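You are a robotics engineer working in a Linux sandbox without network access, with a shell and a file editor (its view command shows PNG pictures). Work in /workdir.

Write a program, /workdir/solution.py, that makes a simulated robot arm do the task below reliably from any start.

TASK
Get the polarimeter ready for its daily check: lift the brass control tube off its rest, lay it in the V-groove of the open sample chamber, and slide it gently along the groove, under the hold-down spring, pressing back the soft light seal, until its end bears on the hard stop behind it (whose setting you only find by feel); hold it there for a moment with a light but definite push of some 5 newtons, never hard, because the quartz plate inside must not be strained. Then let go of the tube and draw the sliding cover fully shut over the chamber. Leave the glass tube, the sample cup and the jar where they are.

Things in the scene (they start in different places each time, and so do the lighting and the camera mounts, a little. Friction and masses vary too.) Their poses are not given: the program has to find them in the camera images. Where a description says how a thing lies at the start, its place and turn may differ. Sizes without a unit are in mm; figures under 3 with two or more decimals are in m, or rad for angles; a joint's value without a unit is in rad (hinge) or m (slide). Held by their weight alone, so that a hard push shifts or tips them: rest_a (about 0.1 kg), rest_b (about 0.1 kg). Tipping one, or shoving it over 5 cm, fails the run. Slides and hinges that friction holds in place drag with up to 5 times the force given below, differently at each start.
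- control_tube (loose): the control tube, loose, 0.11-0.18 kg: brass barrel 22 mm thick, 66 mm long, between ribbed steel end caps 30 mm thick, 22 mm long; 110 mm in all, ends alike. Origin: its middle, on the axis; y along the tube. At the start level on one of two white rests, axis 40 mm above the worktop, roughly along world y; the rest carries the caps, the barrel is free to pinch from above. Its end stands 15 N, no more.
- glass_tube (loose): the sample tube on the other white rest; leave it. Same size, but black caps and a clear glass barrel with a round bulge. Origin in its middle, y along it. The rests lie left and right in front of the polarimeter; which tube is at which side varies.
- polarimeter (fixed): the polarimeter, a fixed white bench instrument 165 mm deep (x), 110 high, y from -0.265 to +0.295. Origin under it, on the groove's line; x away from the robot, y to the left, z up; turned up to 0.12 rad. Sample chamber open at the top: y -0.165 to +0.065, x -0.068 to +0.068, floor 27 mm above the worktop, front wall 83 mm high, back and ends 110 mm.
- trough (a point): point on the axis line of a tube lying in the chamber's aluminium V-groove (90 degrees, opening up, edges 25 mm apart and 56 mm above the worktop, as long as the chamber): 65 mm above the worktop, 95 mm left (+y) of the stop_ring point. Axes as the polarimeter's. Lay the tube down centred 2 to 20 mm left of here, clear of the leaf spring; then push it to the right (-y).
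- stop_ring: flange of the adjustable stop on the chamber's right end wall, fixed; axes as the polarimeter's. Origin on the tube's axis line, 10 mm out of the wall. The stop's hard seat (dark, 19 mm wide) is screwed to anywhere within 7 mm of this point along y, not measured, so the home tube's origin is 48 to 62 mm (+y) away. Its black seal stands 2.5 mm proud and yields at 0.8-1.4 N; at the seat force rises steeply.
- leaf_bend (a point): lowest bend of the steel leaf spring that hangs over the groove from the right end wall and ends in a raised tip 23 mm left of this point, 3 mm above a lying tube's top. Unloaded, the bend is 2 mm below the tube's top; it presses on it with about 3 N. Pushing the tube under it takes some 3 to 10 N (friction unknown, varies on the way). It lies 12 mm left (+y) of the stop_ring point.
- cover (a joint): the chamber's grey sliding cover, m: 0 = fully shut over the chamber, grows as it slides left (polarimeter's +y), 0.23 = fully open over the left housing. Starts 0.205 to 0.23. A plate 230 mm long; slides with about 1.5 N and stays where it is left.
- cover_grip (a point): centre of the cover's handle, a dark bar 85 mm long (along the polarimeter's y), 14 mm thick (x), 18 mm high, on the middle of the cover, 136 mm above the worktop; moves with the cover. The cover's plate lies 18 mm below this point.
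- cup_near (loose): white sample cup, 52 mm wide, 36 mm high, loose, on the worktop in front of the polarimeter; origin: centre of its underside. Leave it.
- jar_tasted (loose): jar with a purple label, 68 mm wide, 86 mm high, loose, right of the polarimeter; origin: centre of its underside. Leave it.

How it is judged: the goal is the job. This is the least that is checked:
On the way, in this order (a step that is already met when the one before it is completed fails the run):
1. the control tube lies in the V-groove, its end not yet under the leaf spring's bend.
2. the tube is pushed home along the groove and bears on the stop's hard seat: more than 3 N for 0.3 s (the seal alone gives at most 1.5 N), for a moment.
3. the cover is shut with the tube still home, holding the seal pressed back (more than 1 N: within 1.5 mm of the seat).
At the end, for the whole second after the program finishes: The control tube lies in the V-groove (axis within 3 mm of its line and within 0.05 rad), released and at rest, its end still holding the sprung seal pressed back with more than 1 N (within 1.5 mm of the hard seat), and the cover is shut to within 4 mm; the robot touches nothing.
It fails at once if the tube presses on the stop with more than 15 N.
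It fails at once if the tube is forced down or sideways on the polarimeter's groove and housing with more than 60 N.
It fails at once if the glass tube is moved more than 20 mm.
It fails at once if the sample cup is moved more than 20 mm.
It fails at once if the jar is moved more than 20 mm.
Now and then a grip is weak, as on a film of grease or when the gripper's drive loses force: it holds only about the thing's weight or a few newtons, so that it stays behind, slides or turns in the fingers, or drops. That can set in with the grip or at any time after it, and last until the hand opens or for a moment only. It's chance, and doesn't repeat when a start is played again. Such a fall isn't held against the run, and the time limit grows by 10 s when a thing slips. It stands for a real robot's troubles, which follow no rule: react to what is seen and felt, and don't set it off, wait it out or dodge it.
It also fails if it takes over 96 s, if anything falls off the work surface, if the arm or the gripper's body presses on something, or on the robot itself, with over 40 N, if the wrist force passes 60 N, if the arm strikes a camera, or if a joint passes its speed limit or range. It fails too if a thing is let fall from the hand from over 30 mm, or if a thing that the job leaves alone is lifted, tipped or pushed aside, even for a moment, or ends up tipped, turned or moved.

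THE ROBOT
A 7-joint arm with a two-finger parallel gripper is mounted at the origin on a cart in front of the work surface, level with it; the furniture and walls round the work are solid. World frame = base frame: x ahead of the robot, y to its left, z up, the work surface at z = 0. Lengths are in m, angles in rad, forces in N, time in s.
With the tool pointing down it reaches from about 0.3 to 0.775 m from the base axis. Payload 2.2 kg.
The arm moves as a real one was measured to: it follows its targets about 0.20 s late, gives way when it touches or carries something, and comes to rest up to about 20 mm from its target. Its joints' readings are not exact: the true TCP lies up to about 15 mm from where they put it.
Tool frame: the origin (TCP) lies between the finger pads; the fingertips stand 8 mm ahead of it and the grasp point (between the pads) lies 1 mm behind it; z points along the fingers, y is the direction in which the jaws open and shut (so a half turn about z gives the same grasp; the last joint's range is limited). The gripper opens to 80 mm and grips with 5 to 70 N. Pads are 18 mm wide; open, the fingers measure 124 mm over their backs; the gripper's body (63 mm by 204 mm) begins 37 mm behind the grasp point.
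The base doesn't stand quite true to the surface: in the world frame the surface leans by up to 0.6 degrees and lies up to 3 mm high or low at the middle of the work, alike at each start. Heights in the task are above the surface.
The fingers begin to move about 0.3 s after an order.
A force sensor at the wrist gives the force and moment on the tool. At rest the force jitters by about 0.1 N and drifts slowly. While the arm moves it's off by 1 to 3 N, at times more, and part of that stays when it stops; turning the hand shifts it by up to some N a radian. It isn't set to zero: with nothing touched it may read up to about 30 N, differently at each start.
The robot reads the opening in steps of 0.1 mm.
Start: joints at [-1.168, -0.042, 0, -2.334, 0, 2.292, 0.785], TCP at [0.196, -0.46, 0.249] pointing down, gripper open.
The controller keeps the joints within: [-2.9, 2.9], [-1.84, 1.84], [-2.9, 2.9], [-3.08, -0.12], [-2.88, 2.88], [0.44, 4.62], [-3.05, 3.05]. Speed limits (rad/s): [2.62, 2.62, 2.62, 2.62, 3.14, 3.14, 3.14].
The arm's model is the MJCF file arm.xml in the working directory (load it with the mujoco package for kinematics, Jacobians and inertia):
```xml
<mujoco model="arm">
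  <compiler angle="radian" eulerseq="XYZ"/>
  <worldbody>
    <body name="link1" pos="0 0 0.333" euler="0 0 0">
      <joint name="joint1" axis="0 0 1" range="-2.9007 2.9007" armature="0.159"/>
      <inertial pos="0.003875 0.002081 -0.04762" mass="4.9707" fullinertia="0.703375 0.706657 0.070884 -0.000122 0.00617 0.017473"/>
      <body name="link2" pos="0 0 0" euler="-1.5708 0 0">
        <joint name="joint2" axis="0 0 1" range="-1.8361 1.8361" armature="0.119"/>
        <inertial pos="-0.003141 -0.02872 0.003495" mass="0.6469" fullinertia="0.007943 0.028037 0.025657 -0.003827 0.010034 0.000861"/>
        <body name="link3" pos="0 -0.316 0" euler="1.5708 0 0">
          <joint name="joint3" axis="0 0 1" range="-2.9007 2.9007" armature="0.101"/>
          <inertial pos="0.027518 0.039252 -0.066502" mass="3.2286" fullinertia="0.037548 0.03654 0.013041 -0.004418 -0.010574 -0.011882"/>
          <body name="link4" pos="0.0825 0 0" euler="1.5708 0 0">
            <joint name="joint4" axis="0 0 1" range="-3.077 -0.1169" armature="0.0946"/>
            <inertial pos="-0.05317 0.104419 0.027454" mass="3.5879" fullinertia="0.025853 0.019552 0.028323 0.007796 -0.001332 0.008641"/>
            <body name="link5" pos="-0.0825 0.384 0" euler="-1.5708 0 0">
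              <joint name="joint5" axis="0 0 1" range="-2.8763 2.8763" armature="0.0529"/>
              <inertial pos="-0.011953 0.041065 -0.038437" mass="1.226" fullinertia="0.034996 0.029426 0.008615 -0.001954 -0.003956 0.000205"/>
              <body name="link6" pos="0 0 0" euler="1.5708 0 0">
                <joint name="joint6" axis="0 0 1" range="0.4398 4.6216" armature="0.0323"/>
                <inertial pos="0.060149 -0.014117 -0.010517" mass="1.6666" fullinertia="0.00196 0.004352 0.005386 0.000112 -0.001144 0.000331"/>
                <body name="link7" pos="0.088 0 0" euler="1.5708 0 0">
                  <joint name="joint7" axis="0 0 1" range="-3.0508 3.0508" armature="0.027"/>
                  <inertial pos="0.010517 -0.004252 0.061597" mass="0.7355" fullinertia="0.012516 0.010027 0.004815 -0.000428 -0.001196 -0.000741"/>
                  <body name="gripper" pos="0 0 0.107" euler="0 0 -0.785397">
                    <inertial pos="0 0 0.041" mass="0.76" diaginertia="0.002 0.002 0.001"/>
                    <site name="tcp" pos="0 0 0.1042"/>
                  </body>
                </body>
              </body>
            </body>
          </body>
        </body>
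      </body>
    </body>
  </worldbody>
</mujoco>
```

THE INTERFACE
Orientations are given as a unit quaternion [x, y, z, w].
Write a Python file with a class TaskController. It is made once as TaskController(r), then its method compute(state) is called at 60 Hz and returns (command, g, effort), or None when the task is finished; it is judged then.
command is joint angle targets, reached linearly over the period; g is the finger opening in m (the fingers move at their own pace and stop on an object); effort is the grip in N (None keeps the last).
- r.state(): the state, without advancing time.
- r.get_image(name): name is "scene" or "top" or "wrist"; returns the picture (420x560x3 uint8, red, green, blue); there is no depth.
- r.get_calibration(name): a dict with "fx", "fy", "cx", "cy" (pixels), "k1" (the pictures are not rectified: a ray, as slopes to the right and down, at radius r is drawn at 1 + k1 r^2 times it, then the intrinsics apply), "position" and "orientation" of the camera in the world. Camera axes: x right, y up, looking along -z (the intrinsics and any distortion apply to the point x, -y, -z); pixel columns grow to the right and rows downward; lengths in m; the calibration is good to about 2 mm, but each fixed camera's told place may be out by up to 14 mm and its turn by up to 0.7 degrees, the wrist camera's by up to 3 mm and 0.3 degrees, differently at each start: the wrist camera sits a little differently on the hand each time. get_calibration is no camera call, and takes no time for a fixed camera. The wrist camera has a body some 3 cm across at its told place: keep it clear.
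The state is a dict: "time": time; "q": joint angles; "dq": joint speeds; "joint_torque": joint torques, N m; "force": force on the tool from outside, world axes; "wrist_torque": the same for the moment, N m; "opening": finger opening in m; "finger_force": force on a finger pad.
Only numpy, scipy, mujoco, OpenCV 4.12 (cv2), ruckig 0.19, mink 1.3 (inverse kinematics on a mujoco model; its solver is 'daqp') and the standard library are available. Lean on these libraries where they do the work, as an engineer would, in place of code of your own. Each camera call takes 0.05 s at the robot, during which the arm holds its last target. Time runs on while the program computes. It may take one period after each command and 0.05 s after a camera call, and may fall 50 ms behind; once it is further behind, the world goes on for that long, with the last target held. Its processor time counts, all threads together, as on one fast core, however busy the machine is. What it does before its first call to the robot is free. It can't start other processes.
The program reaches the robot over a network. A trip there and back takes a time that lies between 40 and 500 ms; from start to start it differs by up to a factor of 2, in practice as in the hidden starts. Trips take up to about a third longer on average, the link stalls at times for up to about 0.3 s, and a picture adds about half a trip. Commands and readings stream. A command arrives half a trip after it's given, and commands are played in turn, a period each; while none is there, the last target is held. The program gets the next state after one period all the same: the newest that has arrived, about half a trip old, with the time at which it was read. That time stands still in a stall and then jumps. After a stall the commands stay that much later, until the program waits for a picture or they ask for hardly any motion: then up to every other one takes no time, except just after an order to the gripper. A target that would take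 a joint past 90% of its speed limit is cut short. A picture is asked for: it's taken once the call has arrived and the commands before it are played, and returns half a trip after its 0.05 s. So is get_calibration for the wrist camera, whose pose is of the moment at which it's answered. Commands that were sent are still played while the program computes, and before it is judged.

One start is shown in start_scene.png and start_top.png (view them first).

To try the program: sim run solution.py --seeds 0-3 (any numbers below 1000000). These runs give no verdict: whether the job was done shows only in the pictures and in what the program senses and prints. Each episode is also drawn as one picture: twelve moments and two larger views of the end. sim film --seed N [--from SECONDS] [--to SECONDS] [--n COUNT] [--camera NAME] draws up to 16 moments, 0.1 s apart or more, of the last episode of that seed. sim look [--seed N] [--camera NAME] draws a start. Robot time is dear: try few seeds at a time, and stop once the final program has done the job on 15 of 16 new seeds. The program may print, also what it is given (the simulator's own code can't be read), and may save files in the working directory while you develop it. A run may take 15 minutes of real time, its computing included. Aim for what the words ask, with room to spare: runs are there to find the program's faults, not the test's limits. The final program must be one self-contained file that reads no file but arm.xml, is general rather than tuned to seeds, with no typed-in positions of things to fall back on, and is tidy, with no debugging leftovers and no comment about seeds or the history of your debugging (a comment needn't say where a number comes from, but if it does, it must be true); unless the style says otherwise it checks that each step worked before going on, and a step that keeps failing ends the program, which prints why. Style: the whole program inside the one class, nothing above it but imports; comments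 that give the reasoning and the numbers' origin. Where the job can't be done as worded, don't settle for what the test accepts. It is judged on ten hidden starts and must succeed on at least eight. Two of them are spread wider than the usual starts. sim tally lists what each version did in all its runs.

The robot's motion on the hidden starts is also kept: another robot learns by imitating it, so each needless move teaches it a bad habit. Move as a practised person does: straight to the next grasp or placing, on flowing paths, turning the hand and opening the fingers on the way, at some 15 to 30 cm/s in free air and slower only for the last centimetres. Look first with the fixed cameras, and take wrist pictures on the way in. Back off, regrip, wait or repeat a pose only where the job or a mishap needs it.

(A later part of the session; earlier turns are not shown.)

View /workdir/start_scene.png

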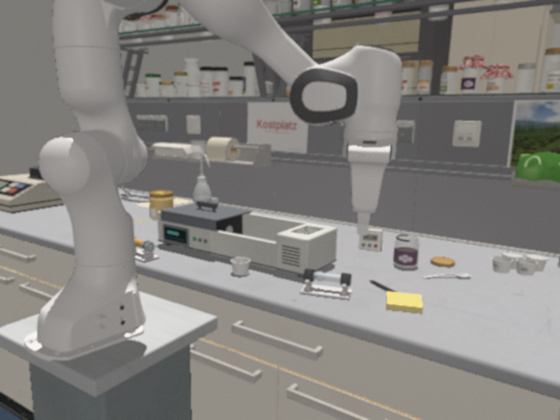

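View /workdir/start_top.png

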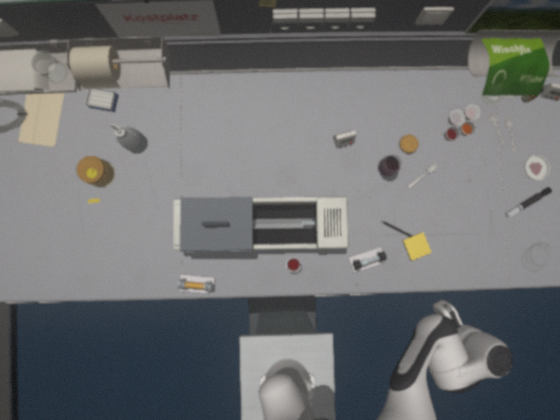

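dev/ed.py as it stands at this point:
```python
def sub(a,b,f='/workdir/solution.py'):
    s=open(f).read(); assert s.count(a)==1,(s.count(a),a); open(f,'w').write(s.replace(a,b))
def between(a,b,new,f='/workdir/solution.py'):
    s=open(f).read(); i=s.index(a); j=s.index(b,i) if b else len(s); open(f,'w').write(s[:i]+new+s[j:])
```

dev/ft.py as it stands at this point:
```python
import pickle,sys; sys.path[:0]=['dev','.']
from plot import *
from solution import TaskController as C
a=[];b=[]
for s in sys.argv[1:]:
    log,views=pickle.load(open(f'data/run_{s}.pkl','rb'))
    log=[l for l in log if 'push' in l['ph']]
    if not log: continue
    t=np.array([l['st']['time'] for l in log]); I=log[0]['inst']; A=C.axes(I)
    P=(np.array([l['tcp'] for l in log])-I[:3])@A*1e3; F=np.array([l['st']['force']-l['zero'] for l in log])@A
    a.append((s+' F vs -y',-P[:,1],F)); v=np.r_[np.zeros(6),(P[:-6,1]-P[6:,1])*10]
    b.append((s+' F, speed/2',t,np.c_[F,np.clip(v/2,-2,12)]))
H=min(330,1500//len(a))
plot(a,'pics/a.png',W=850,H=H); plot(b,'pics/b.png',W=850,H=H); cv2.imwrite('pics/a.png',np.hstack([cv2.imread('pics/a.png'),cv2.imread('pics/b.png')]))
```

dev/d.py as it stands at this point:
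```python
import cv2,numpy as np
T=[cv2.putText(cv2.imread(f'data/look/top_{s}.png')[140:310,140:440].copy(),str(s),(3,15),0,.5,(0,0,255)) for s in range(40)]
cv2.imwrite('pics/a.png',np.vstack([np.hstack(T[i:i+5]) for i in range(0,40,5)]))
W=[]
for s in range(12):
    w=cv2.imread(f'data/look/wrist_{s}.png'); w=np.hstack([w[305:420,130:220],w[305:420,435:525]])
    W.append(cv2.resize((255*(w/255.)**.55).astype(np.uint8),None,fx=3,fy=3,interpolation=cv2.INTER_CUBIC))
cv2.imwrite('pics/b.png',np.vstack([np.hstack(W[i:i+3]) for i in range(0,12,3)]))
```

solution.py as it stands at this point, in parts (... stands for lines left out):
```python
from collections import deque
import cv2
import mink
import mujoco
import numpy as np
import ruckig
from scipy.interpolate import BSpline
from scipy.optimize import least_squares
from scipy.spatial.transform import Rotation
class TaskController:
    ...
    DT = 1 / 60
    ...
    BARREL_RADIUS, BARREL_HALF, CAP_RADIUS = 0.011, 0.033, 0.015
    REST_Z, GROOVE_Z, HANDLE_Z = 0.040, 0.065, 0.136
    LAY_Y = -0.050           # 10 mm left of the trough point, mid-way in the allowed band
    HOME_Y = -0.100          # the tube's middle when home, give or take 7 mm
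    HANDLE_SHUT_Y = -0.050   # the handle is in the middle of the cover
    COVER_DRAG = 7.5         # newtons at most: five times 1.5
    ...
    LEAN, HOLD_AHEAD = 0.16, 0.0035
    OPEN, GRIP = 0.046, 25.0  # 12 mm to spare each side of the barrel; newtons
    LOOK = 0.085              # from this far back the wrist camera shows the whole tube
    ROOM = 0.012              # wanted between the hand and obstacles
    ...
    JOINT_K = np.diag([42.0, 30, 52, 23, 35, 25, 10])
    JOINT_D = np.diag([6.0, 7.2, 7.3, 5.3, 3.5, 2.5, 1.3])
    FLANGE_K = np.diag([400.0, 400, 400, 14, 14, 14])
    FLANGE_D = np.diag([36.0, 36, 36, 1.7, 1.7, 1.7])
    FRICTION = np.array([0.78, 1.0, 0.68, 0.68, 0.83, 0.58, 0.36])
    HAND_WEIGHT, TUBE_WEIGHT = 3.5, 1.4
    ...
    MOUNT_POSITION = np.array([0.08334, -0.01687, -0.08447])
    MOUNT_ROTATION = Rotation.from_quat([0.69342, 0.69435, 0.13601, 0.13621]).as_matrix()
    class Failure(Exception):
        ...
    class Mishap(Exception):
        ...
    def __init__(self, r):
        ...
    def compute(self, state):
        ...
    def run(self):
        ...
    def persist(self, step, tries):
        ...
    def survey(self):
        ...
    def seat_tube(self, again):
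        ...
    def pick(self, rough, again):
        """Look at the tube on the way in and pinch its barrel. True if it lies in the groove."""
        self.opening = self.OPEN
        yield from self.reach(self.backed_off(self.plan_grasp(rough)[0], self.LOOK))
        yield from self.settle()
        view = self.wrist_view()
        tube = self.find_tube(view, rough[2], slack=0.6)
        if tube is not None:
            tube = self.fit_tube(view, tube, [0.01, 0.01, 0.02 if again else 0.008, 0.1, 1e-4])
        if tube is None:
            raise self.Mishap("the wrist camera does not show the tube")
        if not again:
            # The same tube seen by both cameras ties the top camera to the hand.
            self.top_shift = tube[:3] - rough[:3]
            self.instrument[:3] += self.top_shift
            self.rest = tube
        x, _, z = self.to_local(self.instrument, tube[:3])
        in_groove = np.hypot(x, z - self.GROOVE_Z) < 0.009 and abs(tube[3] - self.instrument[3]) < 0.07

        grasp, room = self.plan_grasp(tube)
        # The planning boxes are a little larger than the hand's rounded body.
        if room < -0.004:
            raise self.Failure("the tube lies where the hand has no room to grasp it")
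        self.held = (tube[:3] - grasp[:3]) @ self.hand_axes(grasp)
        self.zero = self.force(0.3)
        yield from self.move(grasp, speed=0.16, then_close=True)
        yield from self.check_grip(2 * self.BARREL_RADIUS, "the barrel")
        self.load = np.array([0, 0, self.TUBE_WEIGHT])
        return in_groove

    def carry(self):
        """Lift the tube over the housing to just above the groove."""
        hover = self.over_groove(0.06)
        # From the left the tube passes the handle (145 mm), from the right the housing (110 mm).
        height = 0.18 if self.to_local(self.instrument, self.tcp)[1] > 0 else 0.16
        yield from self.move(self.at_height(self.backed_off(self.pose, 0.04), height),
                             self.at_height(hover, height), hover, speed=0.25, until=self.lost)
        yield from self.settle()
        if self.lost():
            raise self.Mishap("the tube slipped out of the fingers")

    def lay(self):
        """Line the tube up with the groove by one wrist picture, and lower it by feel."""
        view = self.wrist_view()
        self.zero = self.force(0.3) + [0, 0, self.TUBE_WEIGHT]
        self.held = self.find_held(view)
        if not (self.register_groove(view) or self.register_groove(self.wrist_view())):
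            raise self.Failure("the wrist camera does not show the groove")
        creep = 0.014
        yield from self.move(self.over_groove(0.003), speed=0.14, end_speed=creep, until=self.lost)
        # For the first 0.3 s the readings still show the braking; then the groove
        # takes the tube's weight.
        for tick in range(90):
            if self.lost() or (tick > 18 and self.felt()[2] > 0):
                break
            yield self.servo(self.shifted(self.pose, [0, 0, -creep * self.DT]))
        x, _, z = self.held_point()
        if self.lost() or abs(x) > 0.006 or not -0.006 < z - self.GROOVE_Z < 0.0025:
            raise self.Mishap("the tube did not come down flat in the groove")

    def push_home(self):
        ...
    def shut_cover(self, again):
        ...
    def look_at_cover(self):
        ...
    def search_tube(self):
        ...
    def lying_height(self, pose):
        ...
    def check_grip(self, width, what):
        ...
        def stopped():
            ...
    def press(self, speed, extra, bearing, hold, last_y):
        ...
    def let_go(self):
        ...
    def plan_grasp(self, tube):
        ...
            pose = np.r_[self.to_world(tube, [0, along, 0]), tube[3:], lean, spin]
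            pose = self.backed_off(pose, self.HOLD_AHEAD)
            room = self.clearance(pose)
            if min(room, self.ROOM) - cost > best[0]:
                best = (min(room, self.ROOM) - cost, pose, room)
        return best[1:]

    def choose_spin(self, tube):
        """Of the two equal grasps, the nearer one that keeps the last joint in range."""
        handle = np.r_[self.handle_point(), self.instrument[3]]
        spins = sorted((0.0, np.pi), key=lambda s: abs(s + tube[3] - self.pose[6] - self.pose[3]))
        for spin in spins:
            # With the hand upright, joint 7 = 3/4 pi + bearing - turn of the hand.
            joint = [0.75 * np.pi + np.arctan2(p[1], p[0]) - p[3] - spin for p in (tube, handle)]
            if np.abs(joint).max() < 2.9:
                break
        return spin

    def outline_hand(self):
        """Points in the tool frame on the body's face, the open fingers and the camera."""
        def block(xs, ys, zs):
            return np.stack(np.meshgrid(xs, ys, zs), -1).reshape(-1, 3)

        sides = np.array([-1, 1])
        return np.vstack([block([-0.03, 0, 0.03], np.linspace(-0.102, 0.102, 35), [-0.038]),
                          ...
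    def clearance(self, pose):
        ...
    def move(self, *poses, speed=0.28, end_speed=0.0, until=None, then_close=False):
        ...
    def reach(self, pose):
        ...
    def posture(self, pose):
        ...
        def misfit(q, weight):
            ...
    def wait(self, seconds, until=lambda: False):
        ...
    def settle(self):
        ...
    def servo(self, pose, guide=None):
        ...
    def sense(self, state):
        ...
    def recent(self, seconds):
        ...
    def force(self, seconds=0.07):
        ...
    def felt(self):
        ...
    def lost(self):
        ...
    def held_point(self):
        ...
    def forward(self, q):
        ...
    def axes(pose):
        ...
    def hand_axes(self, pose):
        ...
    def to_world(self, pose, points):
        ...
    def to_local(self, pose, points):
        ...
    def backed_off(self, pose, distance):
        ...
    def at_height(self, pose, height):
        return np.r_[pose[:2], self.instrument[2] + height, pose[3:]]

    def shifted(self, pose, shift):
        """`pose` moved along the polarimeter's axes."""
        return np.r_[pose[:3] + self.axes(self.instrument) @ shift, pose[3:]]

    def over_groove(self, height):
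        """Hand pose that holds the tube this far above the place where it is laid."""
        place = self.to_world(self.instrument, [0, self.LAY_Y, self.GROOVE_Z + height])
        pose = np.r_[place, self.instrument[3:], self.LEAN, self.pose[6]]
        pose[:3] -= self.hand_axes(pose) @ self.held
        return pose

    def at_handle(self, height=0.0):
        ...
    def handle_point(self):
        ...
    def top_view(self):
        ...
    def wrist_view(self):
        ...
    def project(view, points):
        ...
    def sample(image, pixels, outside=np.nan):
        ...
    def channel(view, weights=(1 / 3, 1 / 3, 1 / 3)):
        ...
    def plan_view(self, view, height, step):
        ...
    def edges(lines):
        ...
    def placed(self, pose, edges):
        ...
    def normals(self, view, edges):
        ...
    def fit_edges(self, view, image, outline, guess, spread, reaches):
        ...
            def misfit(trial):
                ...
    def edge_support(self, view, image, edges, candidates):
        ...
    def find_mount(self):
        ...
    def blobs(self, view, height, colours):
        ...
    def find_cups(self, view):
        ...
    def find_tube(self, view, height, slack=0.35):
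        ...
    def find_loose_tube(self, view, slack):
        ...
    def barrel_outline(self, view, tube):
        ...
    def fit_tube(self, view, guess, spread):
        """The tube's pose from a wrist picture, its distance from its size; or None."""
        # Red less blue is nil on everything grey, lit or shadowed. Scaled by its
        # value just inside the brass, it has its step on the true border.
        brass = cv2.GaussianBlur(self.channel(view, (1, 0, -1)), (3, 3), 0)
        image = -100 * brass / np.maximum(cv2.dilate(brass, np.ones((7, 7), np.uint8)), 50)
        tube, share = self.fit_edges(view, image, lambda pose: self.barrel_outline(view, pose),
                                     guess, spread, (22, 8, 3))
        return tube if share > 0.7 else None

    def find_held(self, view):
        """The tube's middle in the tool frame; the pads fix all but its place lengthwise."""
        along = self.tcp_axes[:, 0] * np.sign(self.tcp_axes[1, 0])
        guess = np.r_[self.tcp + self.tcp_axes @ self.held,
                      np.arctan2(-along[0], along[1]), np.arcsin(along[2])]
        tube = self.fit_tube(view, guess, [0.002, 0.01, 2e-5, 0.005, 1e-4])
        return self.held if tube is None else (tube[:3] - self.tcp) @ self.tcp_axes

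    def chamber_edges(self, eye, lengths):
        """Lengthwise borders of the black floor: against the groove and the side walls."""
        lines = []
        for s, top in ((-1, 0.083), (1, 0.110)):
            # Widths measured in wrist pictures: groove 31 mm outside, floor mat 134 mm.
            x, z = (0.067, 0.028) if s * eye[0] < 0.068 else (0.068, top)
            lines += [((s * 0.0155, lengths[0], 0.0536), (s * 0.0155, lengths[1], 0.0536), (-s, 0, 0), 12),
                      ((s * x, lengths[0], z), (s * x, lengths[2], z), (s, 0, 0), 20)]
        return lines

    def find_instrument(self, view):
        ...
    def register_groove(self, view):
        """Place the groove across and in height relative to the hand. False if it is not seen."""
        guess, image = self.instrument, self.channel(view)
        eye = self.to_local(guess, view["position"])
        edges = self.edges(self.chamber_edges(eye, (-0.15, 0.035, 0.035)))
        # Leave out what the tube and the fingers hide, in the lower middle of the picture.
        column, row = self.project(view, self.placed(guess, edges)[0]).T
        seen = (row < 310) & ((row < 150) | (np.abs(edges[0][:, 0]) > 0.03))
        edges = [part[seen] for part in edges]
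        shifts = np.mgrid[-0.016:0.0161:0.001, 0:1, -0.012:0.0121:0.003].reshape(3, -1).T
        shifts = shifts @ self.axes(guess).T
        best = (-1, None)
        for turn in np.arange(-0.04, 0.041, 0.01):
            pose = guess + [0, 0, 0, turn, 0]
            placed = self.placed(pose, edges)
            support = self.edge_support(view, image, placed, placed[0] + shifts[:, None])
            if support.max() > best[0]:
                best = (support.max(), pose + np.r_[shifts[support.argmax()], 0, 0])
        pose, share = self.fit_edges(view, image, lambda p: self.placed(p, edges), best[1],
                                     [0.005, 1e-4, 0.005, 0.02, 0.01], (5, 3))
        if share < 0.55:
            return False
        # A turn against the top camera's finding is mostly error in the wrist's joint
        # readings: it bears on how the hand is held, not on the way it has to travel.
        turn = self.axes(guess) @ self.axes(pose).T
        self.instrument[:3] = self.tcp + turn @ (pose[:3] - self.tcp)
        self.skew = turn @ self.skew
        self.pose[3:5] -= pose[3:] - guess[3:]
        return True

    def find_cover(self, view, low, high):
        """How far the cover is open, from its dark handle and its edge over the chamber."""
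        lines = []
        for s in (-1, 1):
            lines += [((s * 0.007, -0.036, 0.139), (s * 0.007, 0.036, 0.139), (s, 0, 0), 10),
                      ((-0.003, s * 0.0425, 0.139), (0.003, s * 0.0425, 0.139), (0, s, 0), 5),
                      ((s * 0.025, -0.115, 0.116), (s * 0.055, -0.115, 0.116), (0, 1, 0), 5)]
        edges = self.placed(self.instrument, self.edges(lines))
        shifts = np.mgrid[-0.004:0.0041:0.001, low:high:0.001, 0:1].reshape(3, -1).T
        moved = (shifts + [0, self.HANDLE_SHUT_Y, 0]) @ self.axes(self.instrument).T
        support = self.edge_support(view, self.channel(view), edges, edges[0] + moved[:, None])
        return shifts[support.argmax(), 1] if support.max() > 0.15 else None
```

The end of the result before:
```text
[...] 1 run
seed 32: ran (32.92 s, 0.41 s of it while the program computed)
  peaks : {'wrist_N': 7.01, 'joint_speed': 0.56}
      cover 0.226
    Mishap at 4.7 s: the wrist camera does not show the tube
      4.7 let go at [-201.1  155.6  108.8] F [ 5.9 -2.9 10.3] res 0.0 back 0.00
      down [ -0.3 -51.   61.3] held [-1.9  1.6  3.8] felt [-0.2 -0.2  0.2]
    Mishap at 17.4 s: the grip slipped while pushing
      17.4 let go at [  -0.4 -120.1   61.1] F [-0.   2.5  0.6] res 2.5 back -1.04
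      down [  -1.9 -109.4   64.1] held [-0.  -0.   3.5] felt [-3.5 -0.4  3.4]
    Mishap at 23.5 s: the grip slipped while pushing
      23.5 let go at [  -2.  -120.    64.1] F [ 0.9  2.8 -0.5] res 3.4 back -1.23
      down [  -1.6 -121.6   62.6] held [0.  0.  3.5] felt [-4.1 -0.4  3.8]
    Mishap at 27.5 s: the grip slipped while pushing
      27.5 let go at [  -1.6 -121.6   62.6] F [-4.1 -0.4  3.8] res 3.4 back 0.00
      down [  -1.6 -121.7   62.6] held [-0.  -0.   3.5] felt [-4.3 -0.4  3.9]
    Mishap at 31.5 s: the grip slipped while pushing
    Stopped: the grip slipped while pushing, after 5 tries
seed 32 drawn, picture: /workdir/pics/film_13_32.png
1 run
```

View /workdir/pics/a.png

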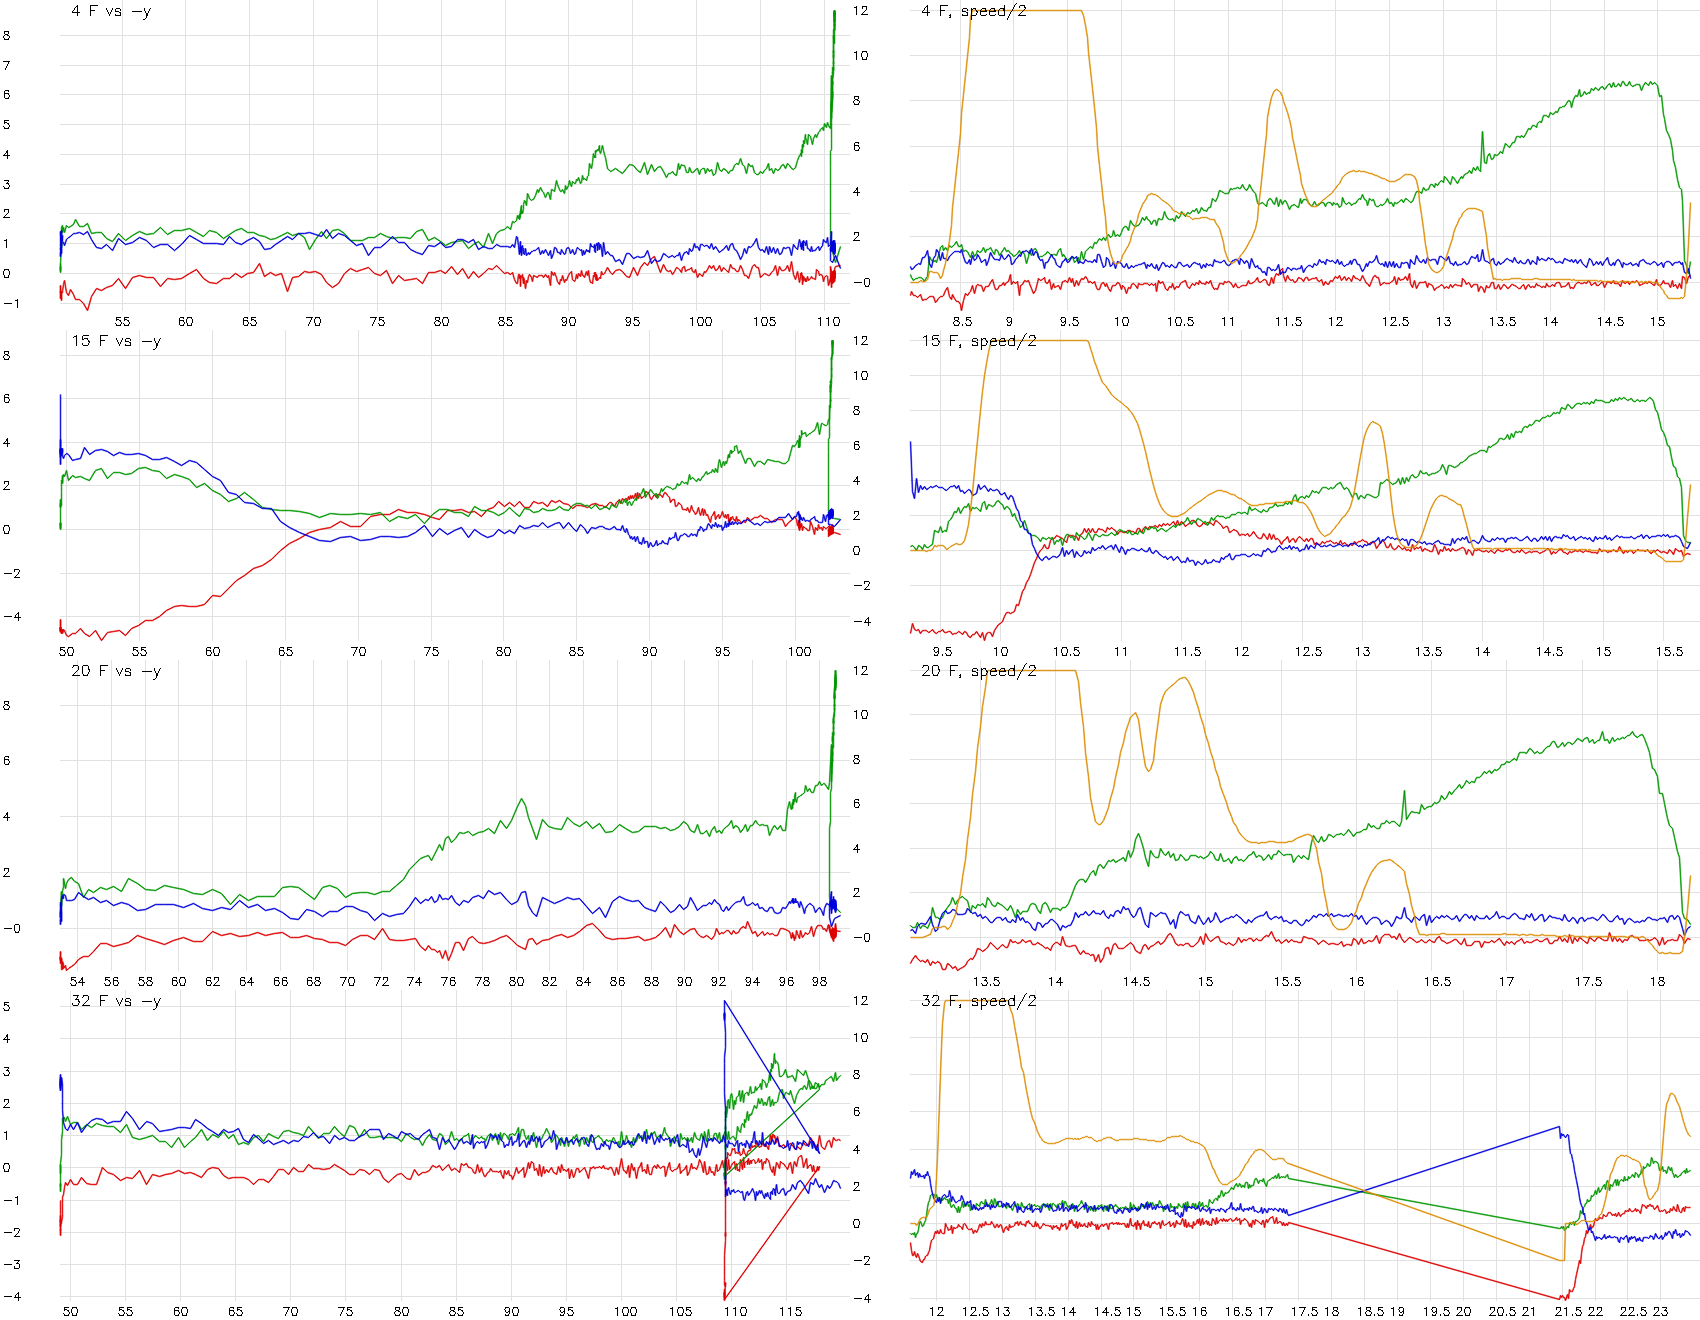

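```bash
cd /workdir; cat > dev/m.py <<'E'
import pickle,sys; sys.path[:0]=['dev','.']
import numpy as np,cv2
from solution import *
np.set_printoptions(precision=4,suppress=True,linewidth=200)
ims=[]
for s in sys.argv[2:]:
    log,views=pickle.load(open(f'data/run_{s}.pkl','rb'))
    for v in views:
        if v['by'] in sys.argv[1].split(',') and v['kind']=='wrist':
            ims.append(cv2.putText(v['image'][...,::-1].copy(),'%s %s %.1f'%(s,v['by'],v['t']),(5,20),0,.6,(0,0,255),2))
            if v['by']=='pick': print(s,v['t'],[np.r_[b] for b in TaskController(None).blobs(v,.04,[((9,80,35),(29,255,255))])])
ims=ims[:16]; ims+=[ims[0]*0]*(-len(ims)%4)
cv2.imwrite('pics/b.png',cv2.resize(np.vstack([np.hstack(ims[i:i+4]) for i in range(0,len(ims),4)]),None,fx=.8,fy=.8,interpolation=cv2.INTER_AREA))
E
python dev/m.py pick,lay 15 20 32 5
```

View /workdir/pics/b.png

```text
15 3.975 [array([ 0.4967,  0.1394,  0.04  , -0.3005,  0.0723,  0.0279])]
20 3.9333 [array([0.4143, 0.2714, 0.04  , 0.5237, 0.0691, 0.0222])]
20 5.4167 [array([0.415 , 0.2684, 0.04  , 0.5366, 0.0714, 0.0219])]
20 6.8417 [array([0.4141, 0.2707, 0.04  , 0.5242, 0.0704, 0.0222])]
32 4.65 [array([0.3589, 0.2749, 0.04  , 0.2887, 0.0719, 0.0288])]
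32 6.225 [array([0.3547, 0.2804, 0.04  , 0.2144, 0.0736, 0.0317])]
32 20.0083 [array([ 0.5024,  0.0041,  0.04  , -0.0356,  0.0822,  0.0271])]
32 26.0417 [array([ 0.5019, -0.0071,  0.04  , -0.0384,  0.0818,  0.0274])]
32 30.05 [array([ 0.502 , -0.0072,  0.04  , -0.0381,  0.0818,  0.0274])]
5 4.6583 [array([ 0.3777,  0.2276,  0.04  , -0.509 ,  0.0714,  0.0228])]
```

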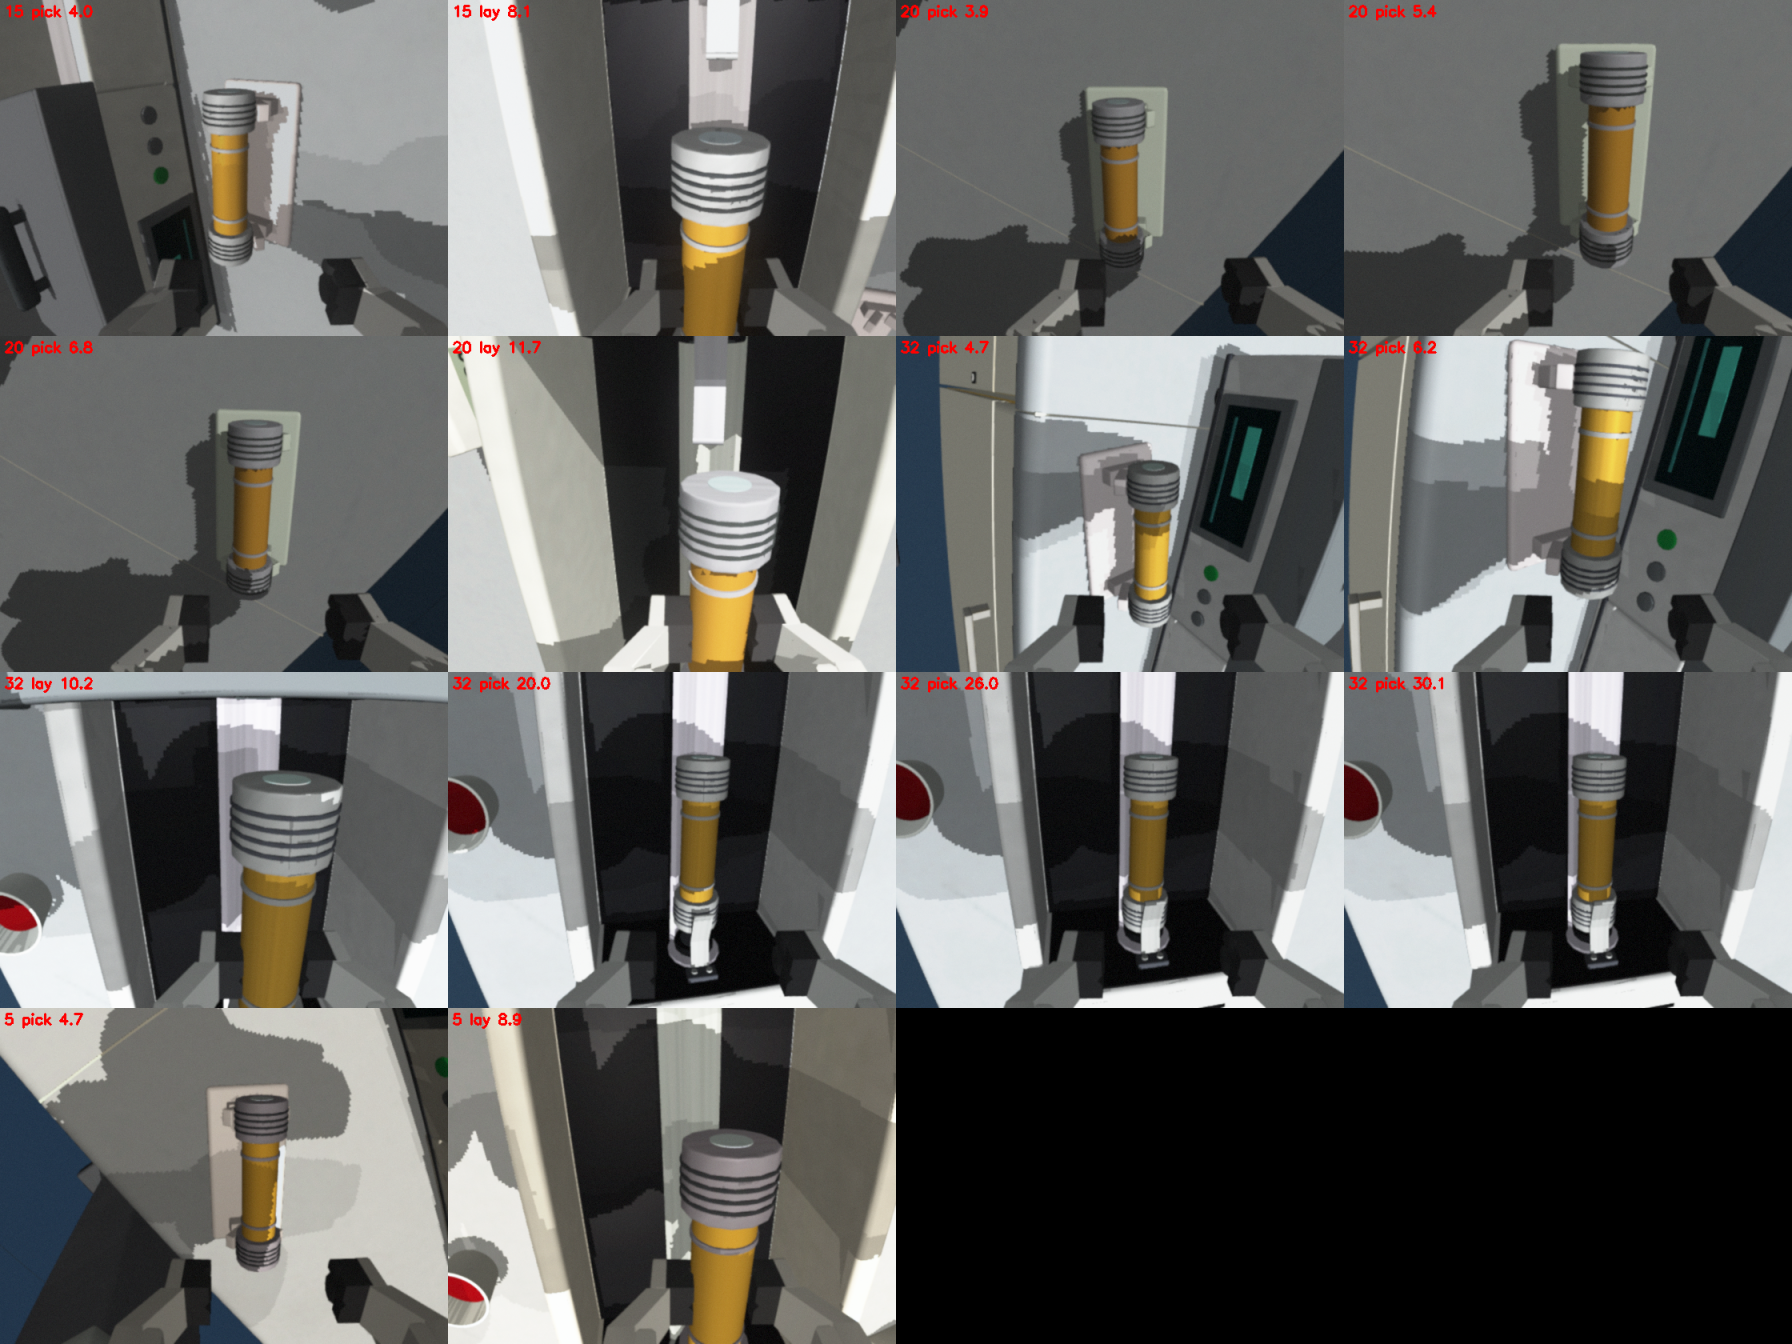

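```bash
cd /workdir; cat > dev/p6.py <<'E'
from ed import *
sub('''        tube, share = self.fit_edges(view, image, lambda pose''','''        # The steel rings would pass for the barrel's ends: paint over them.
        image = cv2.morphologyEx(image, cv2.MORPH_OPEN, np.ones((17, 3), np.uint8))
        tube, share = self.fit_edges(view, image, lambda pose''')
sub('(22, 8, 3)','(28, 10, 3)')
sub('''        if not again:
            # The same''','''        if not self.top_shift.any():
            # The same''')
sub('self.top_shift = tube[:3] - rough[:3]','self.top_shift = tube[:3] - self.rest[:3]')
between('    def carry(','        yield from self.settle()\n        if self.lost','''    def carry(self):
        """Lift the tube in over the chamber's end, as far as keeps that end in the camera's view."""
        side, end, _ = self.chamber_end()
        hover = self.over_groove(end - 0.07 * side, 0.08)
        # From the left the tube passes the handle (145 mm), from the right the housing (110 mm).
        height = 0.18 if self.to_local(self.instrument, self.tcp)[1] > 0 else 0.16
        lifted = self.at_height(self.backed_off(self.pose, 0.04), height)
        yield from self.move(lifted, self.at_height(0.15 * lifted + 0.85 * hover, height), hover,
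                             speed=0.25, until=self.lost)
''')
sub('''        yield from self.move(self.over_groove(0.003), speed=0.14, end_speed=creep, until=self.lost)
''','''        yield from self.move(self.over_groove(self.LAY_Y, 0.045), self.over_groove(self.LAY_Y, 0.003),
                             speed=0.15, end_speed=creep, until=self.lost)
''')
between('    def over_groove','        pose = np.r_[place','''    def chamber_end(self):
        """Side, y and height of the edge that bounds the opening on the wrist camera's side."""
        return (1, self.cover - 0.165, 0.118) if self.pose[6] > 1 else (-1, -0.163, 0.108)

    def over_groove(self, y, height):
        """Hand pose that holds the tube this far above where it would lie in the groove."""
        place = self.to_world(self.instrument, [0, y, self.GROOVE_Z + height])
''')
between('    def choose_spin','            # With the hand upright','''    def choose_spin(self, tube):
        """Of the two equal grasps, the one with the camera away from the chamber's middle.

        That also takes least turning of the last joint. A second grasp keeps the
        hand as it is; either yields to the joint's range.
        """
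        handle = np.r_[self.handle_point(), self.instrument[3]]
        if self.top_shift.any() or self.pose[6] > 1:
            wanted = self.pose[6] + self.pose[3] - tube[3]
        else:
            wanted = np.pi * (self.to_local(self.instrument, tube[:3])[1] > 0)
        for spin in sorted((0.0, np.pi), key=lambda spin: abs(spin - wanted)):
''')
sub('''        if share < 0.55:
            return False
''','''        if share < 0.55:
            return False
        pose[:3] += self.end_error(view, image, pose) * self.axes(pose)[:, 1]
''')
sub("Place the groove across and in height relative","Place the groove relative")
sub('''    def find_cover(''','''    def end_error(self, view, image, pose):
        """How much further left than `pose` says the chamber's end is; 0 if out of view.

        Shadows fall across the chamber just like its end does, but only the end
        cuts off the borders between the black floor and the side walls.
        """
        side, end, height = self.chamber_end()
        ys = end + side * np.arange(-0.08, 0.04, 0.0005)
        steps = []
        for s in (-1, 1):
            points = np.stack(np.meshgrid([s * 0.0645, s * 0.0695], ys, 0.028), -1)[:, :, 0]
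            floor, wall = self.sample(image, self.project(view, self.to_world(pose, points))).T
            steps.append(np.clip(np.log((wall + 5) / (floor + 5)) / 0.3, 0, 1))
        border = np.mean(steps, axis=0)
        last = np.nancumsum(border - 0.45).argmax()
        if np.isfinite(border[last:]).sum() < 6 or last < 20:
            return 0.0
        eye = self.to_local(pose, view["position"])
        return eye[1] + (ys[last] - eye[1]) * (eye[2] - height) / (eye[2] - 0.028) - end

    def find_cover(''')
between('        tube = self.fit_tube(view, guess, [0.002','    def chamber_edges','''        tube = self.fit_tube(view, guess, [0.002, 0.01, 2e-5, 0.005, 1e-4])
        if tube is None:
            return self.held
        return np.r_[(tube[:3] - self.tcp) @ self.tcp_axes[:, 0], self.held[1:]]

''')
sub('-0.006 < z - self.GROOVE_Z < 0.0025','-0.007 < z - self.GROOVE_Z < 0.003')
sub('np.mgrid[-0.016:0.0161:0.001','np.mgrid[-0.02:0.0201:0.001')
sub('np.arange(-0.04, 0.041, 0.01)','np.arange(-0.06, 0.061, 0.012)')
E
python dev/p6.py
sed -i 's/^    c.held=.*/    c.held=np.array([0,0,.003]); c.tcp=g[:3]; c.settle=lambda:iter(())/; s/^    do(c.move(c.at_height.*/    do(c.carry())/' dev/k.py;  OMP_NUM_THREADS=1 python dev/k.py | grep -v "lean 0.16"
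cat > dev/n.py <<'E'
import pickle,sys,glob; sys.path[:0]=['dev','.']
import numpy as np,cv2
from solution import *
np.set_printoptions(precision=1,suppress=True,linewidth=200)
class C(TaskController):
    def fit_edges(s,*a):
        r=super().fit_edges(*a); s.sh=r[1]; return r
for f in sorted(glob.glob('data/run_*')):
    log,views=pickle.load(open(f,'rb'))
    for v in views:
        c=C(None)
        for k in ('tcp','tcp_axes','instrument','held','cover','pose'): setattr(c,k,v[k])
        if v['by']=='pick':
            t=c.fit_tube(v,c.find_tube(v,.04 if v['t']<15 else .065,.6),[.01,.01,.008,.1,1e-4]); print(f,v['t'],t is not None and t*1e3,'%.2f'%c.sh)
        if v['by']=='lay': print('    held',c.find_held(v)*1e3,'%.2f'%c.sh)
E
python dev/n.py
```

```text
data/run_1.pkl 2.6583 [ 419.9 -246.2   40.9  207.5    0. ] 1.00
    held [-3.2  0.   3. ] 0.87
data/run_15.pkl 3.975 [ 488.9  130.8   44.6 -245.1    0. ] 1.00
    held [ 0.8 -0.   3.5] 0.81
data/run_2.pkl 2.6583 [ 422.8 -161.    40.    83.3    0. ] 0.97
    held [-1.  0.  3.] 0.87
data/run_20.pkl 3.9333 [416.5 264.   42.9 529.8   0. ] 1.00
data/run_20.pkl 5.4167 [417.6 262.6  42.3 524.6   0. ] 0.97
data/run_20.pkl 6.8417 [416.7 263.5  42.8 530.3   0. ] 1.00
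    held [-3.   0.   3.5] 0.77
data/run_3.pkl 2.6917 [ 434.1 -199.9   41.9 -191.2    0. ] 1.00
    held [-1.9 -0.   3. ] 0.71
data/run_32.pkl 4.65 [353.7 283.2  41.2 176.8  -0. ] 1.00
data/run_32.pkl 6.225 [350.1 282.7  40.7 180.9  -0. ] 1.00
    held [ 8.  -0.   3.5] 0.71
data/run_32.pkl 20.0083 [493.1  23.8  69.2 -46.5  -0. ] 1.00
data/run_32.pkl 26.0417 [493.   11.4  67.5 -46.2  -0. ] 1.00
data/run_32.pkl 30.05 [493.   11.4  67.5 -45.9  -0. ] 1.00
data/run_4.pkl 2.8167 [ 506.5 -238.1   42.8 -219.     0. ] 1.00
    held [-0.4  0.   3.5] 0.77
data/run_5.pkl 4.6583 [ 379.8  233.2   42.  -530.6   -0. ] 1.00
    held [-0.5 -0.   3. ] 0.77
Traceback (most recent call last):
  File "/workdir/dev/k.py", line 12, in <module>
    r.k=k; c=TaskController(r); c.sense(Ds[0]['st']); tube=c.survey(); g=c.plan_grasp(tube); out='%2d lean %.2f sp %.0f'%(k,g[5],g[6])
                                                                         ~~~~~~~~~~~~^^^^^^
  File "/workdir/solution.py", line 357, in plan_grasp
    spin = self.choose_spin(tube)
  File "/workdir/solution.py", line 381, in choose_spin
    wanted = np.pi * (self.to_local(self.instrument, tube[:3])[1] > 0)
                                                     ~~~~^^^^
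TypeError: 'NoneType' object is not subscriptable
```

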